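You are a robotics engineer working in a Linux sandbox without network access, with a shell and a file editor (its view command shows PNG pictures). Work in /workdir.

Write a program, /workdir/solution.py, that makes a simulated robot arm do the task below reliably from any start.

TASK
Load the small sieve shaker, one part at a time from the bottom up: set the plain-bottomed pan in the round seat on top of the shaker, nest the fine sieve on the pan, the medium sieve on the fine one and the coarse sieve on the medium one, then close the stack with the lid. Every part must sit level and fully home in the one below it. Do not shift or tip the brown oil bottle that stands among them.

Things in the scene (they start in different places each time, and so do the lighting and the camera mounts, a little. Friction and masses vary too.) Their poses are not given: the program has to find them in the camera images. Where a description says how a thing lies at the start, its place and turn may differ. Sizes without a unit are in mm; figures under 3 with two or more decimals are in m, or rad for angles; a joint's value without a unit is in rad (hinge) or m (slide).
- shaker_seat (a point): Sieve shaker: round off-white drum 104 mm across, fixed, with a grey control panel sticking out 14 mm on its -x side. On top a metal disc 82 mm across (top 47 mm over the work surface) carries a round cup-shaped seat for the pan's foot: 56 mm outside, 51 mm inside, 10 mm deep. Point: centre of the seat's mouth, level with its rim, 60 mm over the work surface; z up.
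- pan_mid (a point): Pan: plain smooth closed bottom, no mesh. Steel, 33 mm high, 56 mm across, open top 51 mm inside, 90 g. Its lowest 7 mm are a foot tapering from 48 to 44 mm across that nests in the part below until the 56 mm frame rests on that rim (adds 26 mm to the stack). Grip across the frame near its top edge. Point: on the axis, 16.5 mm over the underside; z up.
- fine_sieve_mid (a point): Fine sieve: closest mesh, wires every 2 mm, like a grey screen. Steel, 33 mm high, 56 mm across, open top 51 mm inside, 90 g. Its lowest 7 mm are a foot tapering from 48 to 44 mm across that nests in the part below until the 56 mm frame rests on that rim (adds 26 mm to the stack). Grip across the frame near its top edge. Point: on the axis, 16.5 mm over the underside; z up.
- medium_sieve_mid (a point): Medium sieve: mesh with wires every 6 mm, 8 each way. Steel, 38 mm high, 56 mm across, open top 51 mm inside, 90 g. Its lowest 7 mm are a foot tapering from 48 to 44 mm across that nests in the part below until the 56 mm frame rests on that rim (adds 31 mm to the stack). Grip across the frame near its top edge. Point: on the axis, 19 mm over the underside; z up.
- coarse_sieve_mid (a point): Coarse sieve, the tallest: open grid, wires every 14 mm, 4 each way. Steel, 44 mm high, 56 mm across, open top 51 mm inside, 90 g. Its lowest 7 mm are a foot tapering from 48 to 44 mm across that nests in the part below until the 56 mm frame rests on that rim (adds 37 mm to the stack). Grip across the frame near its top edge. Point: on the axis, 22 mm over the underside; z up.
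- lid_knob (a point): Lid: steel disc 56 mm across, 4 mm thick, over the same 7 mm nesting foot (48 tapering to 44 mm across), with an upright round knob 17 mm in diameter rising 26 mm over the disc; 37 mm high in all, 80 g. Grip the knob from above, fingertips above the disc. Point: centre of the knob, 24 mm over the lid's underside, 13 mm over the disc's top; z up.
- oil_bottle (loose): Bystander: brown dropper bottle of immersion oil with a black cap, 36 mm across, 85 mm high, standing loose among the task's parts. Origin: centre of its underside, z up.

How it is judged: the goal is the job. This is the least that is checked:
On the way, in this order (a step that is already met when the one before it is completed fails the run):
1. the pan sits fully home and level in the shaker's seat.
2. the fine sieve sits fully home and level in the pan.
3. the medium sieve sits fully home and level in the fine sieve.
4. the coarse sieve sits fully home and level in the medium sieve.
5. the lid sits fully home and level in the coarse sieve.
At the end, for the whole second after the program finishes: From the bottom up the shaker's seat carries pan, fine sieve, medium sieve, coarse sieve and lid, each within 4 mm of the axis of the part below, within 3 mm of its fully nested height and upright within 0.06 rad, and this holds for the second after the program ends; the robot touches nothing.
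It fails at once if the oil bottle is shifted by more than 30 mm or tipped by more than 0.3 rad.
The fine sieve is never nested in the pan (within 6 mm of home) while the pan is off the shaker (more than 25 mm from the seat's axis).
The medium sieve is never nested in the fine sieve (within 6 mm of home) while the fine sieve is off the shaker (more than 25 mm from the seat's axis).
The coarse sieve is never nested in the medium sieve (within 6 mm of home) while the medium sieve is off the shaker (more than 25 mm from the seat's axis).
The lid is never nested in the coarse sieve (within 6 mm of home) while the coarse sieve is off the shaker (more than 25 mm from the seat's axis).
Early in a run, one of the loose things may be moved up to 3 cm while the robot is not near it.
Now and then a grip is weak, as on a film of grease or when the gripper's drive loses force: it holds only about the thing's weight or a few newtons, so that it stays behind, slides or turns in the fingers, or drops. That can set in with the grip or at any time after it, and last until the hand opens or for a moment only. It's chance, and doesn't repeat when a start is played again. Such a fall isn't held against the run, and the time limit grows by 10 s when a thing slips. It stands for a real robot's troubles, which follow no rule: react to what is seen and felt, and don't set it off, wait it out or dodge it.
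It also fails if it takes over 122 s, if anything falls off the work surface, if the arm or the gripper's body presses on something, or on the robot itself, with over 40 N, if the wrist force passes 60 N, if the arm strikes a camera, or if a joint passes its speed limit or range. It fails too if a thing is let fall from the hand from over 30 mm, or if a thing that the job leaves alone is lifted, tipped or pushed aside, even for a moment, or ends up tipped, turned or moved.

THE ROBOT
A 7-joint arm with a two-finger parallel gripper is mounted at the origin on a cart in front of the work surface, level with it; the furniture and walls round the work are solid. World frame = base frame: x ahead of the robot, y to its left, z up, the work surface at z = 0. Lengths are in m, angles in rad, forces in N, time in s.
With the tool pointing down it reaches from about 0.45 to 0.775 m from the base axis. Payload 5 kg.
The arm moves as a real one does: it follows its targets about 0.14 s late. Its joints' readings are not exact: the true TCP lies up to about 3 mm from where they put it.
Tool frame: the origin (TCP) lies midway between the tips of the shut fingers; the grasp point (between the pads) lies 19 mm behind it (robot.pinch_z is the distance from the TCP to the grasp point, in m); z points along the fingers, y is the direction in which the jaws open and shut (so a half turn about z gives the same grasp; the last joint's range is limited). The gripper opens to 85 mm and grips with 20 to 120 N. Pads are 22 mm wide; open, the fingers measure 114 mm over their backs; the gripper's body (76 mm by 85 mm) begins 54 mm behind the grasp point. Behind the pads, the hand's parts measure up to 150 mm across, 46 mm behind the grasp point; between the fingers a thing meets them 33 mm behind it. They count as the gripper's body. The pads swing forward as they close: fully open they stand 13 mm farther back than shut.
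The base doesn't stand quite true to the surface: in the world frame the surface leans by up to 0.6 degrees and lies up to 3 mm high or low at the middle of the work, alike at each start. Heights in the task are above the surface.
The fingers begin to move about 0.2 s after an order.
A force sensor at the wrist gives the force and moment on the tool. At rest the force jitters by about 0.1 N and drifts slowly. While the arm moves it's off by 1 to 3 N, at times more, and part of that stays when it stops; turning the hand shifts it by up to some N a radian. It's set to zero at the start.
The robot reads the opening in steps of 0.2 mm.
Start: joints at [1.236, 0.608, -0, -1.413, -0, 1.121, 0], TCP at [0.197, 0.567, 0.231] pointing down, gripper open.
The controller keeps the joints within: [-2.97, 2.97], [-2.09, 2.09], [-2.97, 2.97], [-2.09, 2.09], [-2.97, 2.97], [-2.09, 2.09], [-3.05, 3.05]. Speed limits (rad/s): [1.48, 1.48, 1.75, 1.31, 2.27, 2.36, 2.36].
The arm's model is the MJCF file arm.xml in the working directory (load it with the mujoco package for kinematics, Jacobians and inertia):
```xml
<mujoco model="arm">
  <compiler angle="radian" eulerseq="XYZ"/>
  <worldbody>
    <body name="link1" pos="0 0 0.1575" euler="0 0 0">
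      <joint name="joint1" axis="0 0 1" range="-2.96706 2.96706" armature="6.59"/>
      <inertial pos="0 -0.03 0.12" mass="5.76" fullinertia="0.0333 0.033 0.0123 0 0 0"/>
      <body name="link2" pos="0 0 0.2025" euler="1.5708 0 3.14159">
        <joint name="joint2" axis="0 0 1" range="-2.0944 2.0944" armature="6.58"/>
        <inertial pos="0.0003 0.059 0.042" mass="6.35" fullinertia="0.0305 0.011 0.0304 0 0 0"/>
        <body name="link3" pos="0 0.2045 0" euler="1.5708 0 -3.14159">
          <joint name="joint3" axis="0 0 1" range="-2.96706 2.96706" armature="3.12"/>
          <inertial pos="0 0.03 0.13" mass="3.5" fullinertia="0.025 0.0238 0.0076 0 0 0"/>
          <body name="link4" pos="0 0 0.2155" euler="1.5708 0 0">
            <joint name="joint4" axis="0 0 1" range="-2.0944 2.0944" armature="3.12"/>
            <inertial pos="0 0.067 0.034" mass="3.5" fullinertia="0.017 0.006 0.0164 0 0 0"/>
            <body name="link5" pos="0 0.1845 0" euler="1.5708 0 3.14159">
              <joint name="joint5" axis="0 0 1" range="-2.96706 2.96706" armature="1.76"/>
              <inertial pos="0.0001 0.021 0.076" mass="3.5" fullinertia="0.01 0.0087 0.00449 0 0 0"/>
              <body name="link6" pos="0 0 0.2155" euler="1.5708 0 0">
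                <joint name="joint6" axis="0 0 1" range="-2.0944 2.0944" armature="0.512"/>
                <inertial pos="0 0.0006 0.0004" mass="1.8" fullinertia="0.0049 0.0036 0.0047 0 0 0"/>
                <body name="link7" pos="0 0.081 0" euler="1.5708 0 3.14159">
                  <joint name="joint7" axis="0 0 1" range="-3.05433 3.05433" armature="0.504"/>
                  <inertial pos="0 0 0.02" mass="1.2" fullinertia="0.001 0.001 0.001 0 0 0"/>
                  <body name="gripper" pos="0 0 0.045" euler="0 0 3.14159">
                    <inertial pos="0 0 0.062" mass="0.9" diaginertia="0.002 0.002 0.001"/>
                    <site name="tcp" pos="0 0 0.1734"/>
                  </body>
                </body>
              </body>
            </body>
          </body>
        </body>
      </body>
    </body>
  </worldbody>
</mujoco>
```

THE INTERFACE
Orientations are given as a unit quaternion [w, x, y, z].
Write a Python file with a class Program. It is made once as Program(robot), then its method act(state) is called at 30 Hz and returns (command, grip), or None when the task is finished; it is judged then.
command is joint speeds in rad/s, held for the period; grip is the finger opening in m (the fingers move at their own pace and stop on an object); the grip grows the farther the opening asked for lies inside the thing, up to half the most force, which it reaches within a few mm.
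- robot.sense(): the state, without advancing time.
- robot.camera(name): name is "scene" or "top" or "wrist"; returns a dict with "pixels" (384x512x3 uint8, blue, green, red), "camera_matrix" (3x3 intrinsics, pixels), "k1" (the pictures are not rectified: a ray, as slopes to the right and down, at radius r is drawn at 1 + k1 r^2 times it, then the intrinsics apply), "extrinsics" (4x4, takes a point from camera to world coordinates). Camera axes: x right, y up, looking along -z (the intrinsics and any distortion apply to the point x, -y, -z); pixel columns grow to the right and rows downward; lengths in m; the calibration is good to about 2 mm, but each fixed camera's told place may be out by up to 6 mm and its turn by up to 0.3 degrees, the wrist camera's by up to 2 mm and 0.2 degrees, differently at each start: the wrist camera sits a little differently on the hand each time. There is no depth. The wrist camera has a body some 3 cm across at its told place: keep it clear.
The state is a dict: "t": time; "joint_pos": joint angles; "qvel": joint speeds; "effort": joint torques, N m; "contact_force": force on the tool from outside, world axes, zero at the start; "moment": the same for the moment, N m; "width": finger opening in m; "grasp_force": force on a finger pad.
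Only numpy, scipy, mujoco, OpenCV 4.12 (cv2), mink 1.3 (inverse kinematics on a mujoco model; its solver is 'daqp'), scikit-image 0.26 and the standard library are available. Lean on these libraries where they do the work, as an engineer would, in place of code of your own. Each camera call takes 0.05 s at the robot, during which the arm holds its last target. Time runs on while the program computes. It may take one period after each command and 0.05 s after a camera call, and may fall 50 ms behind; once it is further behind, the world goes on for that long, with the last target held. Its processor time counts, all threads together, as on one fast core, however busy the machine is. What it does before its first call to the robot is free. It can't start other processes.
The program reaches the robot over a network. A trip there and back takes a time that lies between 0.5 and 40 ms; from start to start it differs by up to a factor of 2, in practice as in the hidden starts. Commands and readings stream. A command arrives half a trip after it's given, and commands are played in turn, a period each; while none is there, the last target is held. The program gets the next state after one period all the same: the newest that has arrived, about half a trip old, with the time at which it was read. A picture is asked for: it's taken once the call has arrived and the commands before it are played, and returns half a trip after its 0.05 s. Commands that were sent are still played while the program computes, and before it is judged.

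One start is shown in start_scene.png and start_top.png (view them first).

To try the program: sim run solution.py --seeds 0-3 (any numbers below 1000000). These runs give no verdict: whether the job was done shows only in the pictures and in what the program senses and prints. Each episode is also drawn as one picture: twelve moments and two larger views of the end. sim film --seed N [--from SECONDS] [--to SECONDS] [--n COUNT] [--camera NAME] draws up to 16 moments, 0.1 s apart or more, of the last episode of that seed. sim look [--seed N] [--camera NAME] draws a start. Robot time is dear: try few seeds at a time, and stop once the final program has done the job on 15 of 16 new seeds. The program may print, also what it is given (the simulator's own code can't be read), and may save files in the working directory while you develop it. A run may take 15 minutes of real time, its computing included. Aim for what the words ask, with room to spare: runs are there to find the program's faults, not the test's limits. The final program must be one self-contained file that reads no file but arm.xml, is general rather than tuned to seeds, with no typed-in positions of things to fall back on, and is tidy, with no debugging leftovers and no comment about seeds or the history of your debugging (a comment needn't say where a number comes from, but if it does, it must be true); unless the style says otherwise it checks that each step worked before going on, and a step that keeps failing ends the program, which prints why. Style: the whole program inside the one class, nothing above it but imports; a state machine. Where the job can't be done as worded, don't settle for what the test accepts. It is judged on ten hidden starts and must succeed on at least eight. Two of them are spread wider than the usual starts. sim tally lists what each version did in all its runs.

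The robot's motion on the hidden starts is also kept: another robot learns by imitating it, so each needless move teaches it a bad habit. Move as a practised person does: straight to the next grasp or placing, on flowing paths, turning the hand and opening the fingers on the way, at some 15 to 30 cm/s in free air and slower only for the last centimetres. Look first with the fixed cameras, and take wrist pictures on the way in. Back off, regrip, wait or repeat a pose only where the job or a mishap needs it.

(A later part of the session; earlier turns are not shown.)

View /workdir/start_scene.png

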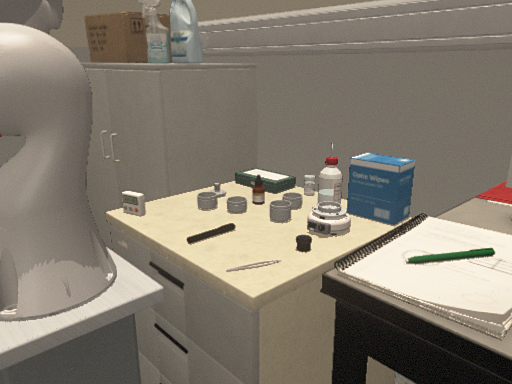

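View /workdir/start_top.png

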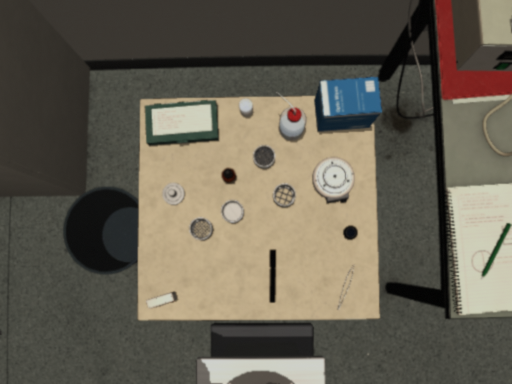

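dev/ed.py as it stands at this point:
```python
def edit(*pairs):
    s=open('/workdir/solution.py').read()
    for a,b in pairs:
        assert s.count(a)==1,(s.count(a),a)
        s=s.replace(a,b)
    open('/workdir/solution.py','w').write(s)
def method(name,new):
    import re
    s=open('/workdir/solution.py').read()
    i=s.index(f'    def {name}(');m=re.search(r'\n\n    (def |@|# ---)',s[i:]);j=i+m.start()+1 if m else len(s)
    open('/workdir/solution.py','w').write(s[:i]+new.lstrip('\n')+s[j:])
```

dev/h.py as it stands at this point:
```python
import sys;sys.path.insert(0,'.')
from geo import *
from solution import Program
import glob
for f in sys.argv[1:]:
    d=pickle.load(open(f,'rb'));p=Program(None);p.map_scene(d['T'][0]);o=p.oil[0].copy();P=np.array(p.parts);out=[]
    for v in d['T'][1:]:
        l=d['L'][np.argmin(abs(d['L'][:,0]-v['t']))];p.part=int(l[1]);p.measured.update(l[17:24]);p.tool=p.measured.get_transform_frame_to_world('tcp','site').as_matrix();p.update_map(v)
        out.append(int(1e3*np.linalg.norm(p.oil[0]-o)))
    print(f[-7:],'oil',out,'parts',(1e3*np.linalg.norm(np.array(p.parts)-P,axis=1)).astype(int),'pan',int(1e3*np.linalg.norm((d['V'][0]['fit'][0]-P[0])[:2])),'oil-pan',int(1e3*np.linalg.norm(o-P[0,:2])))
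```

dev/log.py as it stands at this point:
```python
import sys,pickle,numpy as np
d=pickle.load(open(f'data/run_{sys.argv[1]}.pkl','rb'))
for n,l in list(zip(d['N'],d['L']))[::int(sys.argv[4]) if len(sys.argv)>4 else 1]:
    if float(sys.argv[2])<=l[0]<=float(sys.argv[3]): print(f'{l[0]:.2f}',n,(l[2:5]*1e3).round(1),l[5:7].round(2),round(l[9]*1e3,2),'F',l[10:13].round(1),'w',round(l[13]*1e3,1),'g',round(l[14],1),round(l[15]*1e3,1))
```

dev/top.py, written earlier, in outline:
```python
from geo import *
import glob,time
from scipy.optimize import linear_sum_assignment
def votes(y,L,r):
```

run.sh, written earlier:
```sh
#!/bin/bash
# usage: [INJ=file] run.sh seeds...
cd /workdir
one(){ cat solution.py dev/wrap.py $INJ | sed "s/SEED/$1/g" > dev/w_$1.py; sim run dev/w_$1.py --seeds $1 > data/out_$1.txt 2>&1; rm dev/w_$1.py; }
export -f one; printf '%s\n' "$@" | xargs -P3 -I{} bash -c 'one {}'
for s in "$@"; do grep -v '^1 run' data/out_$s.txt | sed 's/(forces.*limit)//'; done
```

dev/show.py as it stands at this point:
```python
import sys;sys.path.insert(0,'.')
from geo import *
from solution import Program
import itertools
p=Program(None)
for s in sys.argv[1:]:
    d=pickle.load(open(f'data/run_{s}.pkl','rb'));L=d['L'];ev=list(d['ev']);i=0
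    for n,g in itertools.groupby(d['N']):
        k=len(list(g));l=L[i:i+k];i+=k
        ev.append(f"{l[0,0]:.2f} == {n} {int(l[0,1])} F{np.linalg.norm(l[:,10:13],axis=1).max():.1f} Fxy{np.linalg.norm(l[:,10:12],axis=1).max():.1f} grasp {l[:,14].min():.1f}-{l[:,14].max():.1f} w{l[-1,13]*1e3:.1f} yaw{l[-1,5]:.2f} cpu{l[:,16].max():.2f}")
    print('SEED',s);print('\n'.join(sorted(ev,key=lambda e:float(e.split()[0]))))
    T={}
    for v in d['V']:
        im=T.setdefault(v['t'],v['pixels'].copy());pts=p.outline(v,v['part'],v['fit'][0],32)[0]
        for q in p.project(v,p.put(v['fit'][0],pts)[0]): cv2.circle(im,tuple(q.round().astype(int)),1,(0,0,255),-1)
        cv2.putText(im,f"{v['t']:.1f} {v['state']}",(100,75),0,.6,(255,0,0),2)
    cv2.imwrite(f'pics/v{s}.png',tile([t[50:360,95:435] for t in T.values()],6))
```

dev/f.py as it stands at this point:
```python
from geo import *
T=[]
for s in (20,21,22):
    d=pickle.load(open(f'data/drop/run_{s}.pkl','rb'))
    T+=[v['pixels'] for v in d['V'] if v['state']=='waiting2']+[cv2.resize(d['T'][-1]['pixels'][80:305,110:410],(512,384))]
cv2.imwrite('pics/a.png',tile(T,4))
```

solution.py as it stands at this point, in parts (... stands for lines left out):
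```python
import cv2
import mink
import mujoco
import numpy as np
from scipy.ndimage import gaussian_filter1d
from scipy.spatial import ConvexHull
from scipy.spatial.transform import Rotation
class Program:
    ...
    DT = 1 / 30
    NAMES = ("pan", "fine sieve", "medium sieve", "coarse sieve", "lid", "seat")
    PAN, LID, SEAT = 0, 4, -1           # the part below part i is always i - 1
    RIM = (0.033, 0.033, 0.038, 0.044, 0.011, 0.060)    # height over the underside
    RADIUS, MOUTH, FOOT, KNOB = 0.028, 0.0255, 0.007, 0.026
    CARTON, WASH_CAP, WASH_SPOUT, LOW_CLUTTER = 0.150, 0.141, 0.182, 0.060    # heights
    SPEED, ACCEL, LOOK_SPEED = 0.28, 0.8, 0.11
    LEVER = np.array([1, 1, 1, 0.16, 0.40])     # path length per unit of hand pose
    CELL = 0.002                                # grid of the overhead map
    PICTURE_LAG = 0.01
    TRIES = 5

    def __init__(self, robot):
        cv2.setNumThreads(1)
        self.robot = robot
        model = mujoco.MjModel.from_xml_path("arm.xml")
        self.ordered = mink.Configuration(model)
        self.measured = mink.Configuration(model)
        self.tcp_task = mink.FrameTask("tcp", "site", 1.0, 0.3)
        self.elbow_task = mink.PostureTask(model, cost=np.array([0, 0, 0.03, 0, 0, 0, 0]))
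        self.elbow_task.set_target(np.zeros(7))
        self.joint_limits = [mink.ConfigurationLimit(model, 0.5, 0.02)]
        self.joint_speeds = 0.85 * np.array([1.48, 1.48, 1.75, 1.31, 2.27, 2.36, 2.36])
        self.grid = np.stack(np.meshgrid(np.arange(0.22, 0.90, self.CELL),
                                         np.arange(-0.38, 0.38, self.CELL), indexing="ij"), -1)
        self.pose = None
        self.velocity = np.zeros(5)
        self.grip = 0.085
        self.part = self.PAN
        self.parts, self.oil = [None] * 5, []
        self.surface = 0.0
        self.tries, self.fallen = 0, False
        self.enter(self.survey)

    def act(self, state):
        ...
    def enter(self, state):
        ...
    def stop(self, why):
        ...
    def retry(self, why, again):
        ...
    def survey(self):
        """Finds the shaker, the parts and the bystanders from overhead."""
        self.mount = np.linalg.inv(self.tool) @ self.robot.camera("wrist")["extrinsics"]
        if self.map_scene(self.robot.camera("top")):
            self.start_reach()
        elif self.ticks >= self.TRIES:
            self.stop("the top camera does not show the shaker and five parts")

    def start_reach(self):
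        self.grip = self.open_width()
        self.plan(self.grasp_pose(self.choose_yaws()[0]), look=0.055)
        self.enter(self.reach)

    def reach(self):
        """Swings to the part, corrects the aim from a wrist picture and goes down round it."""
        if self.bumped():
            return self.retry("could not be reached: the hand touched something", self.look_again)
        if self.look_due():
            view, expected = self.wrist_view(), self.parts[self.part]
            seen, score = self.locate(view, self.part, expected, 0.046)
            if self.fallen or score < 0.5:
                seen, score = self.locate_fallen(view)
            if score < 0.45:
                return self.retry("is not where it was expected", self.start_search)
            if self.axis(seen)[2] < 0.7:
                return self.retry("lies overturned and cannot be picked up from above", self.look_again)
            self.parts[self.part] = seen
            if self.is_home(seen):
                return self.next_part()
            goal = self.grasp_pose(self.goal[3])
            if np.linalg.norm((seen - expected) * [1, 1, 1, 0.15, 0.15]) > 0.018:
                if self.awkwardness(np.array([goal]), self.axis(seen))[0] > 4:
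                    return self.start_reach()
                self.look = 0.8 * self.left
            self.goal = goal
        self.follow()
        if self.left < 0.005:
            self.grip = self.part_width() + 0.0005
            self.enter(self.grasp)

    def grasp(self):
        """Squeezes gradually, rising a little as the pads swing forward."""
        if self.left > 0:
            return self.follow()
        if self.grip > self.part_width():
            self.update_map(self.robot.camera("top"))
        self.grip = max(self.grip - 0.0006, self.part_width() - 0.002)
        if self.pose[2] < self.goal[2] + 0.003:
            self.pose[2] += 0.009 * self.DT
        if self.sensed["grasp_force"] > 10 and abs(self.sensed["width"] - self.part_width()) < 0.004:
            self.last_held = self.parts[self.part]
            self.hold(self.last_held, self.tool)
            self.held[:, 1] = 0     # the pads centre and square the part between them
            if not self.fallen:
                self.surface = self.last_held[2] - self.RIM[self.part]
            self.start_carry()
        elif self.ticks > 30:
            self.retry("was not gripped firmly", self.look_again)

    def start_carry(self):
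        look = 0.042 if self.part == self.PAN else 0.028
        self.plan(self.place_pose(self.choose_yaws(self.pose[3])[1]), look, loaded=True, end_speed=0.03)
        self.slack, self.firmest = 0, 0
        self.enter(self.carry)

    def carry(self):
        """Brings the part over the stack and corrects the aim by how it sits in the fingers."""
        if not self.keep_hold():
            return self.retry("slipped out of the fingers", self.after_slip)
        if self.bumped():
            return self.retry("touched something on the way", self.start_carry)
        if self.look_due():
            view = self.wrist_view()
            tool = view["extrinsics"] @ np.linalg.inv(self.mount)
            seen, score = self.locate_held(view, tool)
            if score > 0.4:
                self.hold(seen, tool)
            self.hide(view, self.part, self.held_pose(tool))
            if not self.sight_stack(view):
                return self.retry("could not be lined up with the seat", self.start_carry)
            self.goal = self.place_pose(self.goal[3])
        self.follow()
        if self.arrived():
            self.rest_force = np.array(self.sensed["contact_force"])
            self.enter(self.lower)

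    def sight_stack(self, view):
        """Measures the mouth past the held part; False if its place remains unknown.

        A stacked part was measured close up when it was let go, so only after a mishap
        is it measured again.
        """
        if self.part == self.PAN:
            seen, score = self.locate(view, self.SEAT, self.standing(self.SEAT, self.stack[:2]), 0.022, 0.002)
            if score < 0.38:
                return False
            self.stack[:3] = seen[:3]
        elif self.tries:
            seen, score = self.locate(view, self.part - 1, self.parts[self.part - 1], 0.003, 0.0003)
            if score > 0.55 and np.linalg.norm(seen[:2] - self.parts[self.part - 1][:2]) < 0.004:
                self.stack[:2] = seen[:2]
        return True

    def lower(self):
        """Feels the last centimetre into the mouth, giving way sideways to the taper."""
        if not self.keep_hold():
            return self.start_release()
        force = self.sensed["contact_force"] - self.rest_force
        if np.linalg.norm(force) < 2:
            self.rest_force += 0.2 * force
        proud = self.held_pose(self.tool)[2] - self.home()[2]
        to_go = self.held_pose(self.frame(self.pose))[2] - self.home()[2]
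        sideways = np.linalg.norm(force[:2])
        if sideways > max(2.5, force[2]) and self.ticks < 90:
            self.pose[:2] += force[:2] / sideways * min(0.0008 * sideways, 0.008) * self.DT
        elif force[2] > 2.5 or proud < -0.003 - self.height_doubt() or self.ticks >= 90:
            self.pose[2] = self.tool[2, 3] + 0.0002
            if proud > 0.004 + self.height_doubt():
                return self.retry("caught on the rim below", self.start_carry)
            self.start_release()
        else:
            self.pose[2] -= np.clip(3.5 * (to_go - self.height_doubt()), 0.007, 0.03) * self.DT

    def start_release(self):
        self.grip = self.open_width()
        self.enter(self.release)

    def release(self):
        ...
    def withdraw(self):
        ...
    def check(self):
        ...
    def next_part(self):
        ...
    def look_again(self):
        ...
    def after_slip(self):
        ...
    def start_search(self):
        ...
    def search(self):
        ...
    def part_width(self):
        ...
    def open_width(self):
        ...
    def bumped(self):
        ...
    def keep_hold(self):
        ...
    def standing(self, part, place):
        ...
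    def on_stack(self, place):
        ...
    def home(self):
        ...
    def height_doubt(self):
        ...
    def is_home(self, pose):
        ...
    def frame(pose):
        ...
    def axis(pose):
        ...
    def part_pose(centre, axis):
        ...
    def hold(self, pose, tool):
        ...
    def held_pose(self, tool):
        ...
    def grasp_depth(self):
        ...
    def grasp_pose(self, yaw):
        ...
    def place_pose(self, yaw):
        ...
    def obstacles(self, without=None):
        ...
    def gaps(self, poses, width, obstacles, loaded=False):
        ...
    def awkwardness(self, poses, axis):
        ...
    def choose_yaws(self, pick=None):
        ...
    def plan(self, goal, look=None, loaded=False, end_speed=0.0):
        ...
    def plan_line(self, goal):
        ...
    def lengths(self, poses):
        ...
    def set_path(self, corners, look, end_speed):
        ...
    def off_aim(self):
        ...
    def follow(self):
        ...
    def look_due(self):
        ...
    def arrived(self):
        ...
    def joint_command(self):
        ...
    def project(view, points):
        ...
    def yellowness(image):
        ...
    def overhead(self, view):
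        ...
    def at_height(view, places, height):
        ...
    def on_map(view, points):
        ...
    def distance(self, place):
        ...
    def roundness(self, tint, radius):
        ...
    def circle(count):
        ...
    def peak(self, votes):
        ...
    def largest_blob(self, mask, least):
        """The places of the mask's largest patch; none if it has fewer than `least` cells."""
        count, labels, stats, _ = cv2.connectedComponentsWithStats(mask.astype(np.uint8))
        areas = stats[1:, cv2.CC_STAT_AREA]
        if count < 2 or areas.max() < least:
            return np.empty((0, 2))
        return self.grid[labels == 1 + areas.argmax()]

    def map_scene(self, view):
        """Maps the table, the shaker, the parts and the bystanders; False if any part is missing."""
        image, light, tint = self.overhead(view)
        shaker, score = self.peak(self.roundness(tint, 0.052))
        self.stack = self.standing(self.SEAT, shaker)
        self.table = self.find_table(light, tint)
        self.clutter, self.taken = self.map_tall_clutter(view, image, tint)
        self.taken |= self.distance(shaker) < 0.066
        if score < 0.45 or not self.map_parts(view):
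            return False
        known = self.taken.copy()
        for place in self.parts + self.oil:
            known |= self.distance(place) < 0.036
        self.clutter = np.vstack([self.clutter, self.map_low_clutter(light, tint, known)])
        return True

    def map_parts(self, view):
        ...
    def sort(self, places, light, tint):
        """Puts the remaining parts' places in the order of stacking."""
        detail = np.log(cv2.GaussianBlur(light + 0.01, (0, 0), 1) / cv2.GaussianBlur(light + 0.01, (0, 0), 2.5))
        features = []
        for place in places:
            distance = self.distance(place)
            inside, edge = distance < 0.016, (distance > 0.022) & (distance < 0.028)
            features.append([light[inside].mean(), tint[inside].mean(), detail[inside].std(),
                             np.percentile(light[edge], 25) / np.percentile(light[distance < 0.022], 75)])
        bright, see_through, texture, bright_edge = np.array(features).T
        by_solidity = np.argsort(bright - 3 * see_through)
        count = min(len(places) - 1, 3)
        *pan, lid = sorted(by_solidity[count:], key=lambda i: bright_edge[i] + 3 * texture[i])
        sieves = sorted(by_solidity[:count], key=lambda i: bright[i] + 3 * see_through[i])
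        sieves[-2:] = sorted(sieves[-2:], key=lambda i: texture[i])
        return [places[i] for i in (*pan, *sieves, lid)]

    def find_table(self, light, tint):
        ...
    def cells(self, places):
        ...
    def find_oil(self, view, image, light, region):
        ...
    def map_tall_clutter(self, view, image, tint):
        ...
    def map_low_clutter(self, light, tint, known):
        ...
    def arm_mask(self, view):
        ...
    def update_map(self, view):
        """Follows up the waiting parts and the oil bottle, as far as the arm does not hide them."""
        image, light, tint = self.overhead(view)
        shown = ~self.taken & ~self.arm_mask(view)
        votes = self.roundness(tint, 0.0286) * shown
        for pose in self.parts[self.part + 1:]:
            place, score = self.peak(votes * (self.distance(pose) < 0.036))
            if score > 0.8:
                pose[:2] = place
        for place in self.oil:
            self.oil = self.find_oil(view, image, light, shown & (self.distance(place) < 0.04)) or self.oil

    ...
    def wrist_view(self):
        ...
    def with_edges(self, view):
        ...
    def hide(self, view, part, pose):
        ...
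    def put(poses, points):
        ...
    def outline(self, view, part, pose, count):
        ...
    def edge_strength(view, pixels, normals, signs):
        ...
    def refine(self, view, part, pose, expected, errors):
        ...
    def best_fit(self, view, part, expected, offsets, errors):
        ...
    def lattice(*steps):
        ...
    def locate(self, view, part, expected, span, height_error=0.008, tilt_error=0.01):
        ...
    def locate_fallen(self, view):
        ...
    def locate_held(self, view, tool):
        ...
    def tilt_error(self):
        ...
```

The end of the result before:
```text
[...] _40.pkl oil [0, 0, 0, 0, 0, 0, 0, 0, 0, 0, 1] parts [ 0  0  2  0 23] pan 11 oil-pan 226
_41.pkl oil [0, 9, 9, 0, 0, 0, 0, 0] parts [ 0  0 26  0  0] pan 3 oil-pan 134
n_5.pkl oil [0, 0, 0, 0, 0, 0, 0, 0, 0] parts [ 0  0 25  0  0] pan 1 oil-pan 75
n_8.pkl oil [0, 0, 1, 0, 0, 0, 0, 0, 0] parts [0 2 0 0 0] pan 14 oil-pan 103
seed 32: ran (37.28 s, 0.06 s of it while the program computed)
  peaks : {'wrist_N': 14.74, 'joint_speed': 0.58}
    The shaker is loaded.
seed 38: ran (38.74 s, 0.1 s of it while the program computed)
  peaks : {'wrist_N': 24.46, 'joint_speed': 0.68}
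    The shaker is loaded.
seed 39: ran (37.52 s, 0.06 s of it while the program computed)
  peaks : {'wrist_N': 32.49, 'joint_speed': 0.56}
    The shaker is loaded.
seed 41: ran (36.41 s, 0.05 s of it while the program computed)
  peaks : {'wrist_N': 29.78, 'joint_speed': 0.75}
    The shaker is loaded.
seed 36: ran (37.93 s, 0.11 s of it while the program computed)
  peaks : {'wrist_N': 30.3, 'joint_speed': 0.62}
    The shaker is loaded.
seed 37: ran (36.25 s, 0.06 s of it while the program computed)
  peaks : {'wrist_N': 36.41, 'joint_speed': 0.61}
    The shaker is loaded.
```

```bash
cd /workdir/dev; python - <<'E'
from ed import *
edit(('''        shown = ~self.taken & ~self.arm_mask(view)
        votes = self.roundness(tint, 0.0286) * shown
''','''        arm = self.arm_mask(view)
        votes = self.roundness(tint, 0.0286) * ~(self.taken | arm)
'''),('''            self.oil = self.find_oil(view, image, light, shown & (self.distance(place) < 0.04)) or self.oil
''','''            distance = self.distance(place)
            if not arm[distance < 0.08].any():
                self.oil = self.find_oil(view, image, light, ~self.taken & (distance < 0.04)) or self.oil
'''))
E
cd ..; python dev/h.py data/old/*.pkl | cut -d']' -f1 | paste - - -;  python dev/show.py 37 39 41 36 | awk '/SEED|release \[/ || (/==/ && substr($5,2)+0>15)'; python dev/log.py 37 6.2 6.9
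cat > dev/speed.py <<'E'
import sys,pickle,numpy as np,cv2
T=[]
for s in sys.argv[1:]:
    L=pickle.load(open(f'data/run_{s}.pkl','rb'))['L'];im=np.full((420,1900,3),255,np.uint8);t=L[:,0]
    v=np.linalg.norm(np.diff(L[:,7:10],axis=0),axis=1)/np.diff(t).clip(.01)
    pl=lambda x,y,c:cv2.polylines(im,[np.c_[x,y].astype(np.int32)],False,c,1,16)
    for g in(0,.1,.2,.3): pl([0,1400],[400-g*1200]*2,(200,200,200))
    pl(t[1:]*36,400-v*1200,(0,0,255));pl(t*36,400-L[:,9]*1200,(255,0,0));pl(t*36,400-L[:,13]*1200,(0,150,0))
    pl(1700-L[:,8]*750,400-L[:,9]*750,(0,0,0));pl(1700-L[:,8]*750,480-L[:,7]*680,(150,0,150));T.append(im)
cv2.imwrite('pics/a.png',np.vstack(T))
E
python dev/speed.py 37 38 39
```

View /workdir/pics/a.png

```text
n_0.pkl oil [0, 0, 0, 0, 0, 0, 0, 0, 0	_11.pkl oil [0, 0, 0, 0, 0, 0, 0, 0, 0	_14.pkl oil [0, 0, 0, 0, 0, 0, 1, 1, 1
n_2.pkl oil [0, 1, 1, 0, 0, 0, 1, 0, 0	_30.pkl oil [0, 0, 1, 1, 0, 0, 1, 1, 0, 0	_31.pkl oil [0, 0, 0, 0, 0, 0, 0, 0, 0, 0
_32.pkl oil [0, 0, 0, 0, 0, 0, 0, 0, 0, 0, 0, 0	_33.pkl oil [0, 0, 1, 0, 0, 0, 0, 0, 0, 0	_34.pkl oil [0, 0, 0, 0, 0, 0, 0, 0, 0, 0
_35.pkl oil [0, 0, 0, 0, 0, 0, 0, 0, 0, 0	_36.pkl oil [0, 0, 0, 0, 0, 0, 0, 0, 0, 0, 0, 0	_37.pkl oil [0, 0, 0, 0, 0, 0, 0, 0, 0, 0
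_38.pkl oil [0, 0	_39.pkl oil [0, 0, 0, 0, 0, 0, 0, 0	n_4.pkl oil [0, 0, 0, 0, 0, 0, 0, 0, 0
_40.pkl oil [0, 0, 0, 0, 0, 0, 0, 0, 0, 0, 0	_41.pkl oil [0, 0, 0, 0, 0, 0, 0, 0	n_5.pkl oil [0, 0, 0, 0, 0, 0, 0, 0, 0
n_8.pkl oil [0, 0, 0, 0, 0, 0, 0, 0, 0		
SEED 37
6.63 release [-0.0, 0.0, 1.7, -7.4, 5.3]
6.67 == release 0 F26.2 Fxy5.1 grasp 0.0-35.7 w61.6 yaw1.24 cpu0.02
12.78 release [-0.0, -0.0, 0.3, 3.0, -0.8]
12.81 == release 1 F20.4 Fxy3.6 grasp 0.0-34.7 w61.6 yaw1.51 cpu0.02
19.88 release [0.0, -0.0, -0.5, 2.0, 5.1]
19.92 == release 2 F20.1 Fxy3.4 grasp 0.0-35.5 w61.6 yaw1.51 cpu0.02
26.89 release [0.0, 0.0, -3.0, 4.2, -0.9]
33.87 release [0.0, 0.1, -0.7, -9.8, -5.8]
33.90 == release 4 F16.7 Fxy1.5 grasp 0.0-34.8 w22.9 yaw1.23 cpu0.00
SEED 39
8.80 release [-0.0, -0.0, -0.2, -7.4, 5.3]
15.61 release [0.1, -0.0, -0.0, -7.5, 15.3]
15.64 == release 1 F23.1 Fxy4.4 grasp 0.0-34.6 w61.6 yaw0.89 cpu0.01
21.85 release [0.1, -0.0, -0.5, -4.4, 12.2]
28.19 release [0.1, -0.0, -0.4, -7.3, 16.6]
35.13 release [0.1, -0.0, -0.7, -13.2, -1.9]
35.17 == release 4 F19.8 Fxy1.2 grasp 0.0-34.5 w22.9 yaw0.33 cpu0.00
SEED 41
6.20 == lower 0 F17.6 Fxy2.9 grasp 31.0-32.6 w54.6 yaw0.03 cpu0.00
7.47 release [-0.1, 0.0, -0.7, 0.4, 18.0]
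7.50 == release 0 F26.6 Fxy4.5 grasp 0.0-33.4 w60.3 yaw0.03 cpu0.02
14.16 release [0.1, -0.0, 0.1, 3.8, 15.8]
14.19 == release 1 F19.6 Fxy3.5 grasp 0.0-31.2 w61.6 yaw0.16 cpu0.02
20.99 release [0.1, -0.0, -0.1, 2.7, 10.6]
27.52 release [0.1, -0.0, -3.1, 0.0, 15.5]
34.09 release [0.1, -0.0, -1.0, -11.7, -1.7]
34.12 == release 4 F17.7 Fxy1.4 grasp 0.0-32.9 w20.3 yaw0.16 cpu0.00
SEED 36
8.72 release [-0.1, -0.1, -2.3, 2.5, -0.2]
8.76 == release 0 F24.4 Fxy5.5 grasp 0.0-34.1 w59.3 yaw2.44 cpu0.02
16.00 release [0.0, 0.1, -0.3, 1.4, -1.4]
16.03 == release 1 F16.1 Fxy3.0 grasp 0.0-34.9 w60.6 yaw2.46 cpu0.02
21.97 release [0.1, 0.1, -0.3, -0.5, 8.2]
22.00 == release 2 F16.7 Fxy2.6 grasp 0.0-33.8 w60.3 yaw2.18 cpu0.02
27.84 release [0.1, 0.0, -0.5, 3.9, 2.4]
35.56 release [0.1, 0.1, -1.0, -1.6, -6.2]
35.59 == release 4 F18.1 Fxy1.5 grasp 0.0-35.1 w24.0 yaw2.46 cpu0.00
6.20 lower [407.  168.9  64.5] [1.24 0.  ] 66.03 F [-0.3  0.1 -0.9] w 54.6 g 33.2 54.0
6.23 lower [407.  168.9  64.2] [1.24 0.  ] 65.74 F [-0.6 -0.1 -1.1] w 54.6 g 33.2 54.0
6.27 lower [407.  168.9  64. ] [1.24 0.  ] 65.48 F [-0.2 -0.2 -1.2] w 54.6 g 33.2 54.0
6.30 lower [407.  168.9  63.8] [1.24 0.  ] 65.22 F [ 0.   0.  -1.5] w 54.6 g 33.2 54.0
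6.33 lower [407.  168.9  63.5] [1.24 0.  ] 64.98 F [ 0.1  0.3 -1.3] w 54.6 g 33.2 54.0
6.37 lower [407.  168.9  63.3] [1.24 0.  ] 64.74 F [ 0.   0.  -0.9] w 54.6 g 33.2 54.0
6.40 lower [407.  168.9  63.1] [1.24 0.  ] 64.5 F [ 0.1 -0.4 -0.7] w 54.6 g 33.2 54.0
6.43 lower [407.  168.9  62.8] [1.24 0.  ] 64.26 F [-0.1 -0.4 -0.9] w 54.6 g 33.2 54.0
6.47 lower [407.  168.9  62.6] [1.24 0.  ] 64.03 F [-0.  -0.2 -0.9] w 54.6 g 33.2 54.0
6.50 lower [407.  168.9  62.4] [1.24 0.  ] 63.79 F [ 0.1 -0.3 -1.1] w 54.6 g 33.2 54.0
6.53 lower [407.  168.9  62.1] [1.24 0.  ] 63.56 F [-0.   0.  -1.2] w 54.6 g 33.2 54.0
6.57 lower [407.  168.9  61.9] [1.24 0.  ] 63.33 F [-0.3  0.2 -0.9] w 54.6 g 33.2 54.0
6.60 lower [407.  168.9  61.7] [1.24 0.  ] 63.09 F [-0.2 -0.  -1.3] w 54.6 g 33.2 54.0
6.63 lower [407.  168.9  63.1] [1.24 0.  ] 62.88 F [-2.  -0.8 12.1] w 54.6 g 34.4 80.0
6.67 release [407.  168.9  63.1] [1.24 0.  ] 62.77 F [-4.6 -2.2 25.7] w 54.6 g 35.7 80.0
6.80 release [407.  168.9  63.1] [1.24 0.  ] 62.88 F [-2.2 -0.6 11.4] w 54.6 g 34.4 80.0
6.83 release [407.  168.9  63.1] [1.24 0.  ] 62.94 F [-0.5 -0.1  4. ] w 54.6 g 33.7 80.0
6.87 release [407.  168.9  63.1] [1.24 0.  ] 62.97 F [ 0.3 -0.1  0.6] w 54.6 g 33.3 80.0
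6.90 release [407.  168.9  63.1] [1.24 0.  ] 62.99 F [0.2 0.3 0.2] w 57.1 g 0.0 80.0
```

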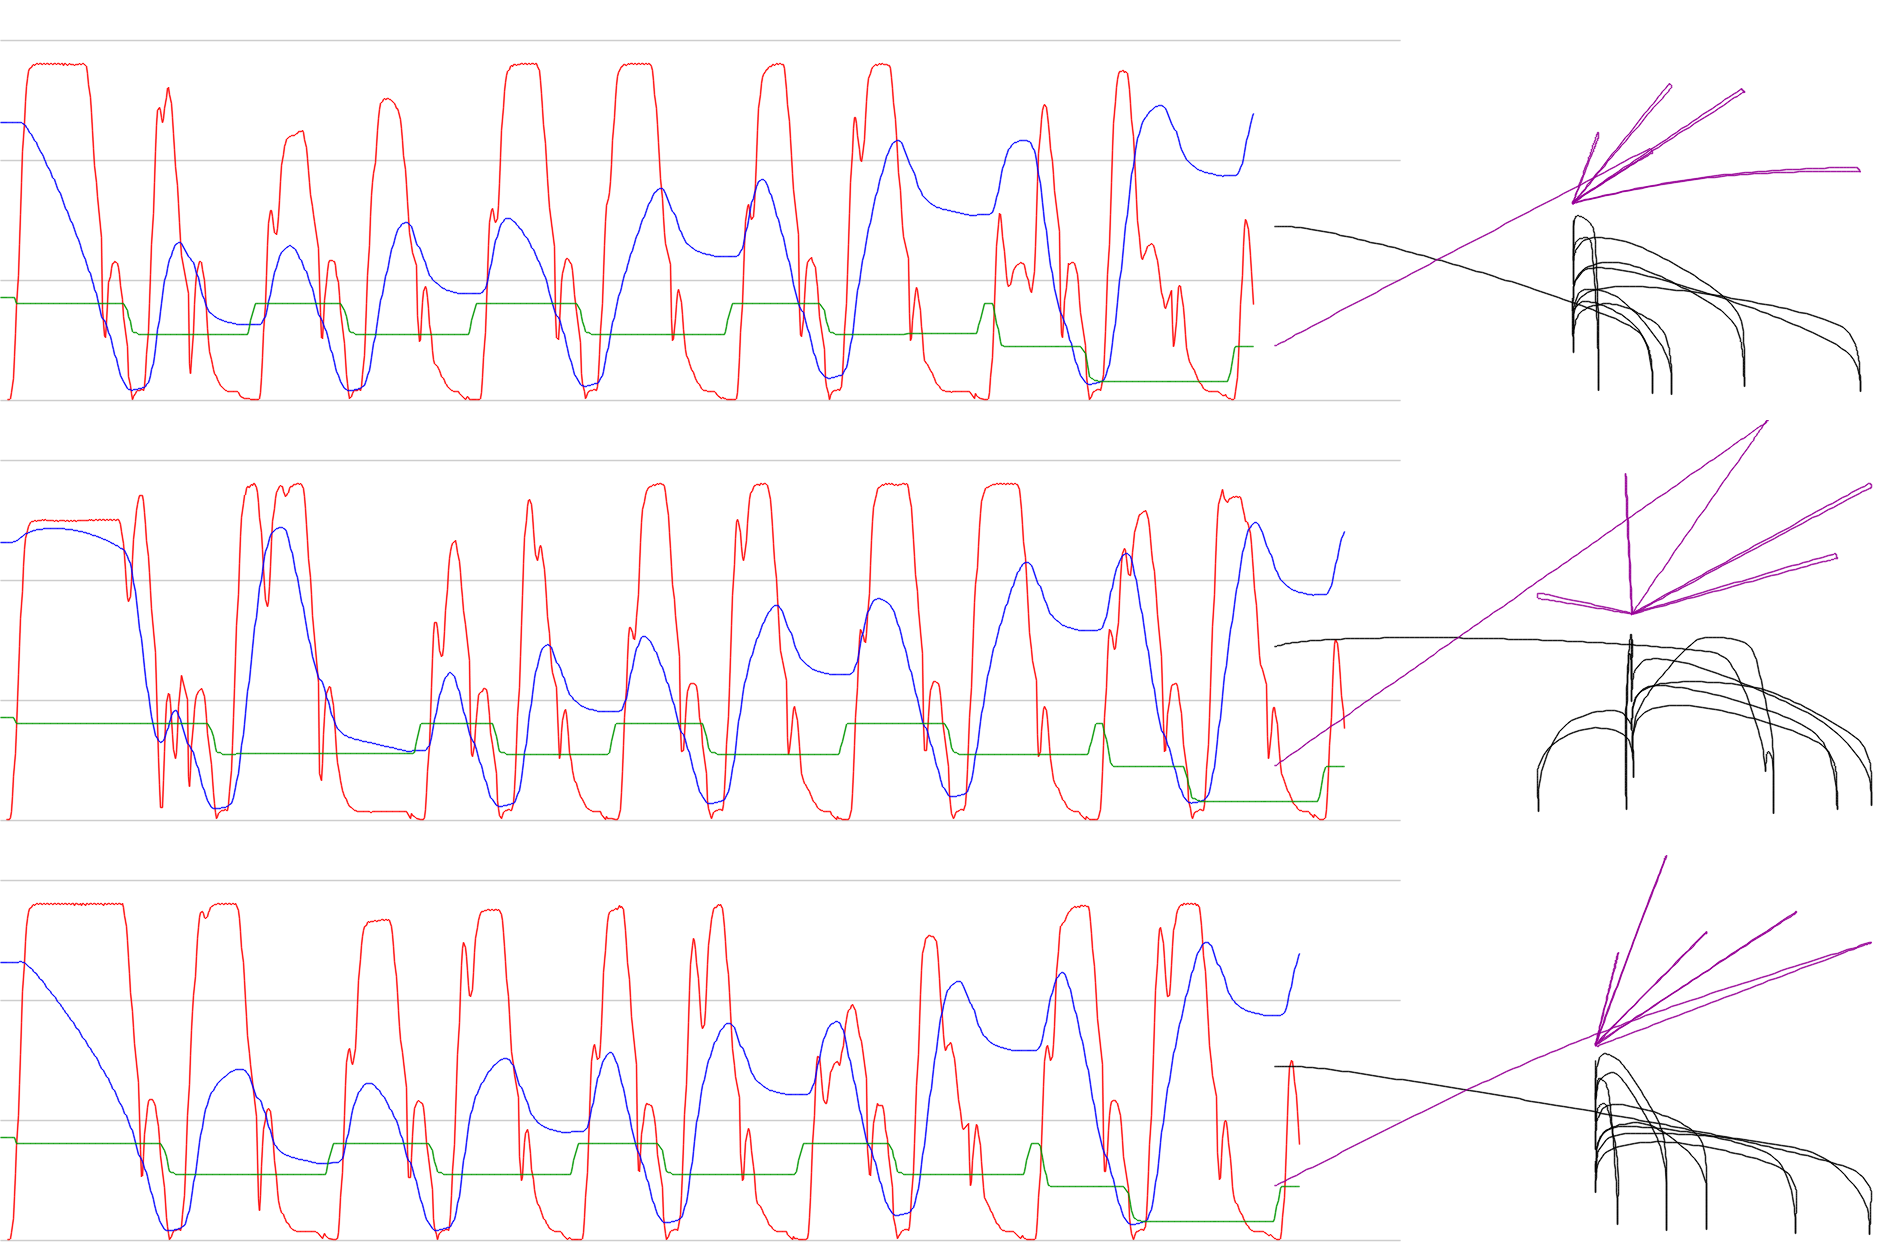

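```bash
cd /workdir/dev; python - <<'E'
from ed import *
edit(('''        self.grip = self.open_width()
        self.plan(self.grasp_pose''','''        self.grip = max(self.grip, self.open_width())
        self.plan(self.grasp_pose'''),
('''        if self.look_due():
            view, expected''','''        if self.run[-1] - self.left > 0.04:
            self.grip = self.open_width()
        if self.look_due():
            view, expected'''),
('''            goal = self.grasp_pose(self.goal[3])
            if np.linalg.norm((seen - expected) * [1, 1, 1, 0.15, 0.15]) > 0.018:
                if self.awkwardness(np.array([goal]), self.axis(seen))[0] > 4:
                    return self.start_reach()
                self.look = 0.8 * self.left
            self.goal = goal
''','''            yaw = self.goal[3]
            if np.linalg.norm((seen - expected) * [1, 1, 1, 0.15, 0.15]) > 0.018:
                if self.awkwardness(self.grasp_pose(yaw)[None], self.axis(seen))[0] > 4:
                    yaw = self.choose_yaws()[0]
                if abs(yaw - self.goal[3]) > 0.45:
                    return self.start_reach()
                if score < 0.7:
                    self.look = 0.8 * self.left
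            self.goal = self.grasp_pose(yaw)
'''),
("0.007, 0.03) * self.DT","0.0055, 0.03) * self.DT"),
("            self.stack[:3] = seen[:3]\n","            self.shift_map(seen[:2] - self.stack[:2])\n            self.stack[:3] = seen[:3]\n"),
("        self.surface = 0.0\n","        self.surface, self.map_shift = 0.0, np.zeros(2)\n"),
("    def map_scene(self, view):",'''    def top_view(self):
        view = dict(self.robot.camera("top"))
        view["extrinsics"] = np.array(view["extrinsics"])
        view["extrinsics"][:2, 3] += self.map_shift
        return view

    def shift_map(self, shift):
        """Takes the top camera's error, as found at the seat, out of all that it mapped."""
        self.map_shift += shift
        self.clutter[:, :2] += shift
        for place in self.parts[self.part + 1:] + self.oil:
            place[:2] += shift
        cells = (shift / self.CELL).round().astype(int)
        self.table, self.taken = (np.roll(mask, cells, (0, 1)) for mask in (self.table, self.taken))

    def map_scene(self, view):'''))
s=open('../solution.py').read().replace('(self.robot.camera("top"))','(self.top_view())').replace('dict(self.top_view())','dict(self.robot.camera("top"))');open('../solution.py','w').write(s)
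E
cd ..; cat > dev/clear.py <<'E'
import sys;sys.path.insert(0,'.')
from top import *
from solution import Program
R=[]
for k,c in enumerate(D):
    p=Program(None);p.map_scene(c);p.pose=np.array([.197,.567,.231,1.236,0]);p.sensed=dict(width=.08);p.grip=.08
    for i in range(5):
        p.part=i
        for load in(0,1):
            if load: p.hold(p.parts[i],p.frame(p.pose));p.grip=p.sensed['width']=p.part_width();p.start_carry()
            else: p.start_reach()
            o=p.obstacles(i)[3:];g=np.maximum(*p.gaps(p.path,p.part_width() if load else p.open_width(),o,load));a=np.unravel_index(g.argmin(),g.shape)
            R.append([g.min()*1e3,k if k<16 else k+84,i,load,a[0]/len(g),a[1],o[a[2],3],p.goal[3]-p.pose[3]]);p.pose=p.goal.copy()
        p.stack=p.home();p.stack_yaw=p.pose[3]
R=np.array(R);print(R[np.argsort(R[:,0])[:22]].round(2));print(np.percentile(abs(R[:,7]),[50,75,90,99]))
E
python dev/clear.py
cat > dev/inj_drop.py <<'E'
    # part -> (metres left on the carry path at which to let go, sideways aim error)
    PLAN={50:{1:.13,4:.012},51:{0:.03,2:.16,4:.14},52:{1:.02,3:.05,4:-.012}}[SEED];going=False
    def inject(s,r):
        if s.state==s.carry:
            d=s.PLAN.get(s.part)
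            if d and (s.left<d or (d<0 and s.run[-1]-s.left>-d)): s.going=True;del s.PLAN[s.part]
            if s.going and s.sensed['grasp_force']>.01: return r[0],s.part_width()+.001
        s.going=False
        return r
E
INJ=dev/inj_drop.py dev/run.sh 50 51 52
```

```text
[[ -1.35 114.     0.     0.     0.89   2.     0.18  -0.31]
 [ -1.35 114.     0.     1.     0.     2.     0.18   0.02]
 [  3.86 175.     2.     0.     0.92   3.     0.12  -0.53]
 [  3.86 175.     2.     1.     0.     3.     0.12   0.26]
 [  4.54   2.     1.     0.     0.99   3.     0.08  -0.37]
 [  4.54   2.     1.     1.     0.     3.     0.08   0.09]
 [  4.69 111.     2.     0.     0.95   3.     0.12   0.35]
 [  4.69 111.     2.     1.     0.     3.     0.12  -0.08]
 [  5.13 162.     1.     1.     0.     3.     0.08   0.05]
 [  5.13 162.     1.     0.     0.97   3.     0.08   0.23]
 [  5.25  13.     0.     1.     0.     3.     0.12  -0.06]
 [  5.25  13.     0.     0.     0.96   3.     0.12  -1.25]
 [  5.62  14.     1.     1.     0.     4.     0.18   0.18]
 [  5.62  14.     1.     0.     0.86   4.     0.18  -0.46]
 [  5.62 168.     1.     1.     0.     3.     0.12  -0.04]
 [  5.62 168.     1.     0.     0.88   3.     0.12   0.04]
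 [  5.73 159.     1.     1.     0.     6.     0.06   0.98]
 [  6.   150.     0.     0.     1.     2.     0.06   0.01]
 [  6.   150.     0.     1.     0.     2.     0.06  -0.05]
 [  6.39 139.     0.     0.     0.99   3.     0.08  -0.7 ]
 [  6.39 139.     0.     1.     0.     3.     0.08  -0.05]
 [  6.95 164.     3.     1.     0.     4.     0.18   0.1 ]]
[0.1206 0.5639 0.9387 1.6745]
seed 50: ran (22.22 s, 2.72 s of it while the program computed)
  peaks : {'wrist_N': 15.91, 'joint_speed': 0.51}
  printed:
    12.7 s: the fine sieve slipped out of the fingers
    13.1 s: the fine sieve is not where it was expected
    16.7 s: the fine sieve lies overturned and cannot be picked up from above
    17.9 s: the fine sieve lies overturned and cannot be picked up from above
    19.1 s: the fine sieve lies overturned and cannot be picked up from above
    Stopped: the fine sieve lies overturned and cannot be picked up from above, after 5 earlier mishaps with it
seed 50 drawn, picture: /workdir/pics/film_51_50.png
seed 51: stopped at 6.94 s: the force at the wrist passed 60 N (6.94 s, 0.11 s of it while the program computed)
  peaks : {'wrist_N': 63.06, 'joint_speed': 0.46}
  printed:
    6.9 s: the pan caught on the rim below
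seed 51 drawn, picture: /workdir/pics/film_49_51.png
seed 52: stopped at 12.88 s: the force at the wrist passed 60 N (12.88 s, 0.06 s of it while the program computed)
  peaks : {'wrist_N': 64.18, 'joint_speed': 0.62}
  printed:
    12.8 s: the fine sieve caught on the rim below
seed 52 drawn, picture: /workdir/pics/film_50_52.png
```

```bash
cd /workdir/dev; python - <<'E'
from ed import *
method('keep_hold','''
    def holding(self):
        """False once the fingers are empty; until then notes where the part is."""
        empty = self.sensed["grasp_force"] < 0.2 and self.sensed["width"] < self.grip + 0.0006
        self.slack = self.slack + 1 if empty else 0
        if not empty:
            self.last_held = self.held_pose(self.tool)
        return self.slack < 3
''')
edit(("self.slack, self.firmest = 0, 0","self.slack = 0"),
("self.part_width() - 0.002)","self.part_width() - self.SQUEEZE)"),
('["grasp_force"] > 10','["grasp_force"] > 5'),
("    PICTURE_LAG = 0.01\n","    SQUEEZE = 0.0014                            # light, so that a knocked part gives way\n    PICTURE_LAG = 0.01\n"),
('''                return self.retry("lies over''','''                self.tries = max(self.tries, self.TRIES - 1)    # one more look, to be sure
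                return self.retry("lies over'''))
s=open('../solution.py').read().replace('keep_hold','holding');open('../solution.py','w').write(s)
E
cd ..; cp pics/film_51_50.png pics/b.png; sed -i 's/50:{1:.13,4:.012}/53:{0:-.09,2:-.1,4:.012}/' dev/inj_drop.py; INJ=dev/inj_drop.py dev/run.sh 51 52 53; dev/run.sh 114 175 111;  python dev/show.py 114 175 111 | awk '/SEED|== (reach|carry)/'
```

View /workdir/pics/b.png

```text
seed 51: stopped at 6.92 s: the force at the wrist passed 60 N (6.92 s, 0.06 s of it while the program computed)
  peaks : {'wrist_N': 63.59, 'joint_speed': 0.46}
  printed:
    6.8 s: the pan caught on the rim below
seed 51 drawn, picture: /workdir/pics/film_53_51.png
seed 52: stopped at 29.62 s: the force at the wrist passed 60 N (29.62 s, 0.06 s of it while the program computed)
  peaks : {'wrist_N': 60.56, 'joint_speed': 0.62}
  printed:
    12.8 s: the fine sieve caught on the rim below
    29.6 s: the coarse sieve caught on the rim below
seed 52 drawn, picture: /workdir/pics/film_52_52.png
seed 53: ran (47.48 s, 1.02 s of it while the program computed)
  peaks : {'wrist_N': 37.61, 'joint_speed': 0.66}
  printed:
    4.5 s: the pan slipped out of the fingers
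    23.2 s: the medium sieve slipped out of the fingers
    42.9 s: the lid caught on the rim below
    The shaker is loaded.
seed 53 drawn, picture: /workdir/pics/film_54_53.png
seed 114: ran (38.21 s, 0.05 s of it while the program computed)
  peaks : {'wrist_N': 21.05, 'joint_speed': 0.65}
  printed:
    The shaker is loaded.
seed 114 drawn, picture: /workdir/pics/film_56_114.png
seed 175: ran (34.24 s, 0.05 s of it while the program computed)
  peaks : {'wrist_N': 19.59, 'joint_speed': 0.53}
  printed:
    The shaker is loaded.
seed 175 drawn, picture: /workdir/pics/film_55_175.png
seed 111: ran (38.1 s, 0.06 s of it while the program computed)
  peaks : {'wrist_N': 23.67, 'joint_speed': 0.64}
  printed:
    The shaker is loaded.
seed 111 drawn, picture: /workdir/pics/film_57_111.png
SEED 114
0.18 == reach 0 F6.4 Fxy6.4 grasp 0.0-0.0 w80.0 yaw-2.98 cpu0.03
5.54 == carry 0 F4.6 Fxy4.6 grasp 18.8-20.0 w55.0 yaw-2.55 cpu0.05
10.03 == reach 1 F6.3 Fxy6.0 grasp 0.0-0.0 w80.0 yaw-1.08 cpu0.03
12.96 == carry 1 F5.4 Fxy4.8 grasp 16.9-18.1 w55.0 yaw-2.27 cpu0.02
16.57 == reach 2 F5.5 Fxy5.5 grasp 0.0-0.0 w80.0 yaw-0.06 cpu0.03
19.87 == carry 2 F6.3 Fxy6.2 grasp 18.8-19.9 w55.0 yaw-1.99 cpu0.02
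23.81 == reach 3 F4.1 Fxy4.1 grasp 0.0-0.0 w80.0 yaw-1.92 cpu0.04
26.38 == carry 3 F4.3 Fxy3.7 grasp 18.2-19.3 w55.0 yaw-1.85 cpu0.02
29.65 == reach 4 F5.1 Fxy4.8 grasp 0.0-0.0 w44.9 yaw-1.82 cpu0.02
32.61 == carry 4 F5.4 Fxy4.9 grasp 21.0-22.0 w16.0 yaw-1.85 cpu0.01
SEED 175
0.20 == reach 0 F5.0 Fxy4.4 grasp 0.0-0.0 w80.0 yaw0.32 cpu0.04
3.62 == carry 0 F4.0 Fxy3.6 grasp 18.8-19.0 w55.0 yaw0.31 cpu0.05
7.86 == reach 1 F3.8 Fxy3.0 grasp 0.0-0.0 w80.0 yaw1.24 cpu0.03
10.31 == carry 1 F3.8 Fxy2.8 grasp 16.8-19.9 w55.0 yaw0.61 cpu0.02
13.50 == reach 2 F4.1 Fxy2.8 grasp 0.0-0.0 w80.0 yaw0.37 cpu0.03
16.48 == carry 2 F4.3 Fxy2.6 grasp 16.5-19.6 w55.0 yaw0.33 cpu0.02
20.18 == reach 3 F4.5 Fxy2.9 grasp 0.0-0.0 w80.0 yaw0.28 cpu0.03
22.69 == carry 3 F4.1 Fxy3.3 grasp 16.1-19.2 w55.0 yaw0.33 cpu0.02
26.05 == reach 4 F3.8 Fxy3.3 grasp 0.0-0.0 w44.9 yaw0.29 cpu0.02
28.73 == carry 4 F4.7 Fxy3.3 grasp 19.8-22.5 w16.0 yaw0.33 cpu0.02
SEED 111
0.18 == reach 0 F4.0 Fxy3.4 grasp 0.0-0.0 w80.0 yaw0.29 cpu0.04
3.88 == carry 0 F4.4 Fxy4.4 grasp 18.3-19.4 w55.0 yaw0.28 cpu0.05
7.45 == reach 1 F4.0 Fxy3.7 grasp 0.0-0.0 w80.0 yaw0.32 cpu0.03
10.28 == carry 1 F3.9 Fxy3.2 grasp 16.4-17.6 w55.0 yaw0.30 cpu0.02
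13.86 == reach 2 F4.2 Fxy4.1 grasp 0.0-0.0 w80.0 yaw0.55 cpu0.03
17.45 == carry 2 F5.0 Fxy4.1 grasp 19.6-20.8 w55.0 yaw0.57 cpu0.02
21.82 == reach 3 F4.5 Fxy3.0 grasp 0.0-0.0 w80.0 yaw1.30 cpu0.04
24.86 == carry 3 F4.6 Fxy3.6 grasp 18.0-19.1 w55.0 yaw0.85 cpu0.02
28.70 == reach 4 F4.0 Fxy3.7 grasp 0.0-0.0 w44.9 yaw0.78 cpu0.02
32.13 == carry 4 F3.5 Fxy3.5 grasp 20.6-21.6 w16.0 yaw0.71 cpu0.02
```

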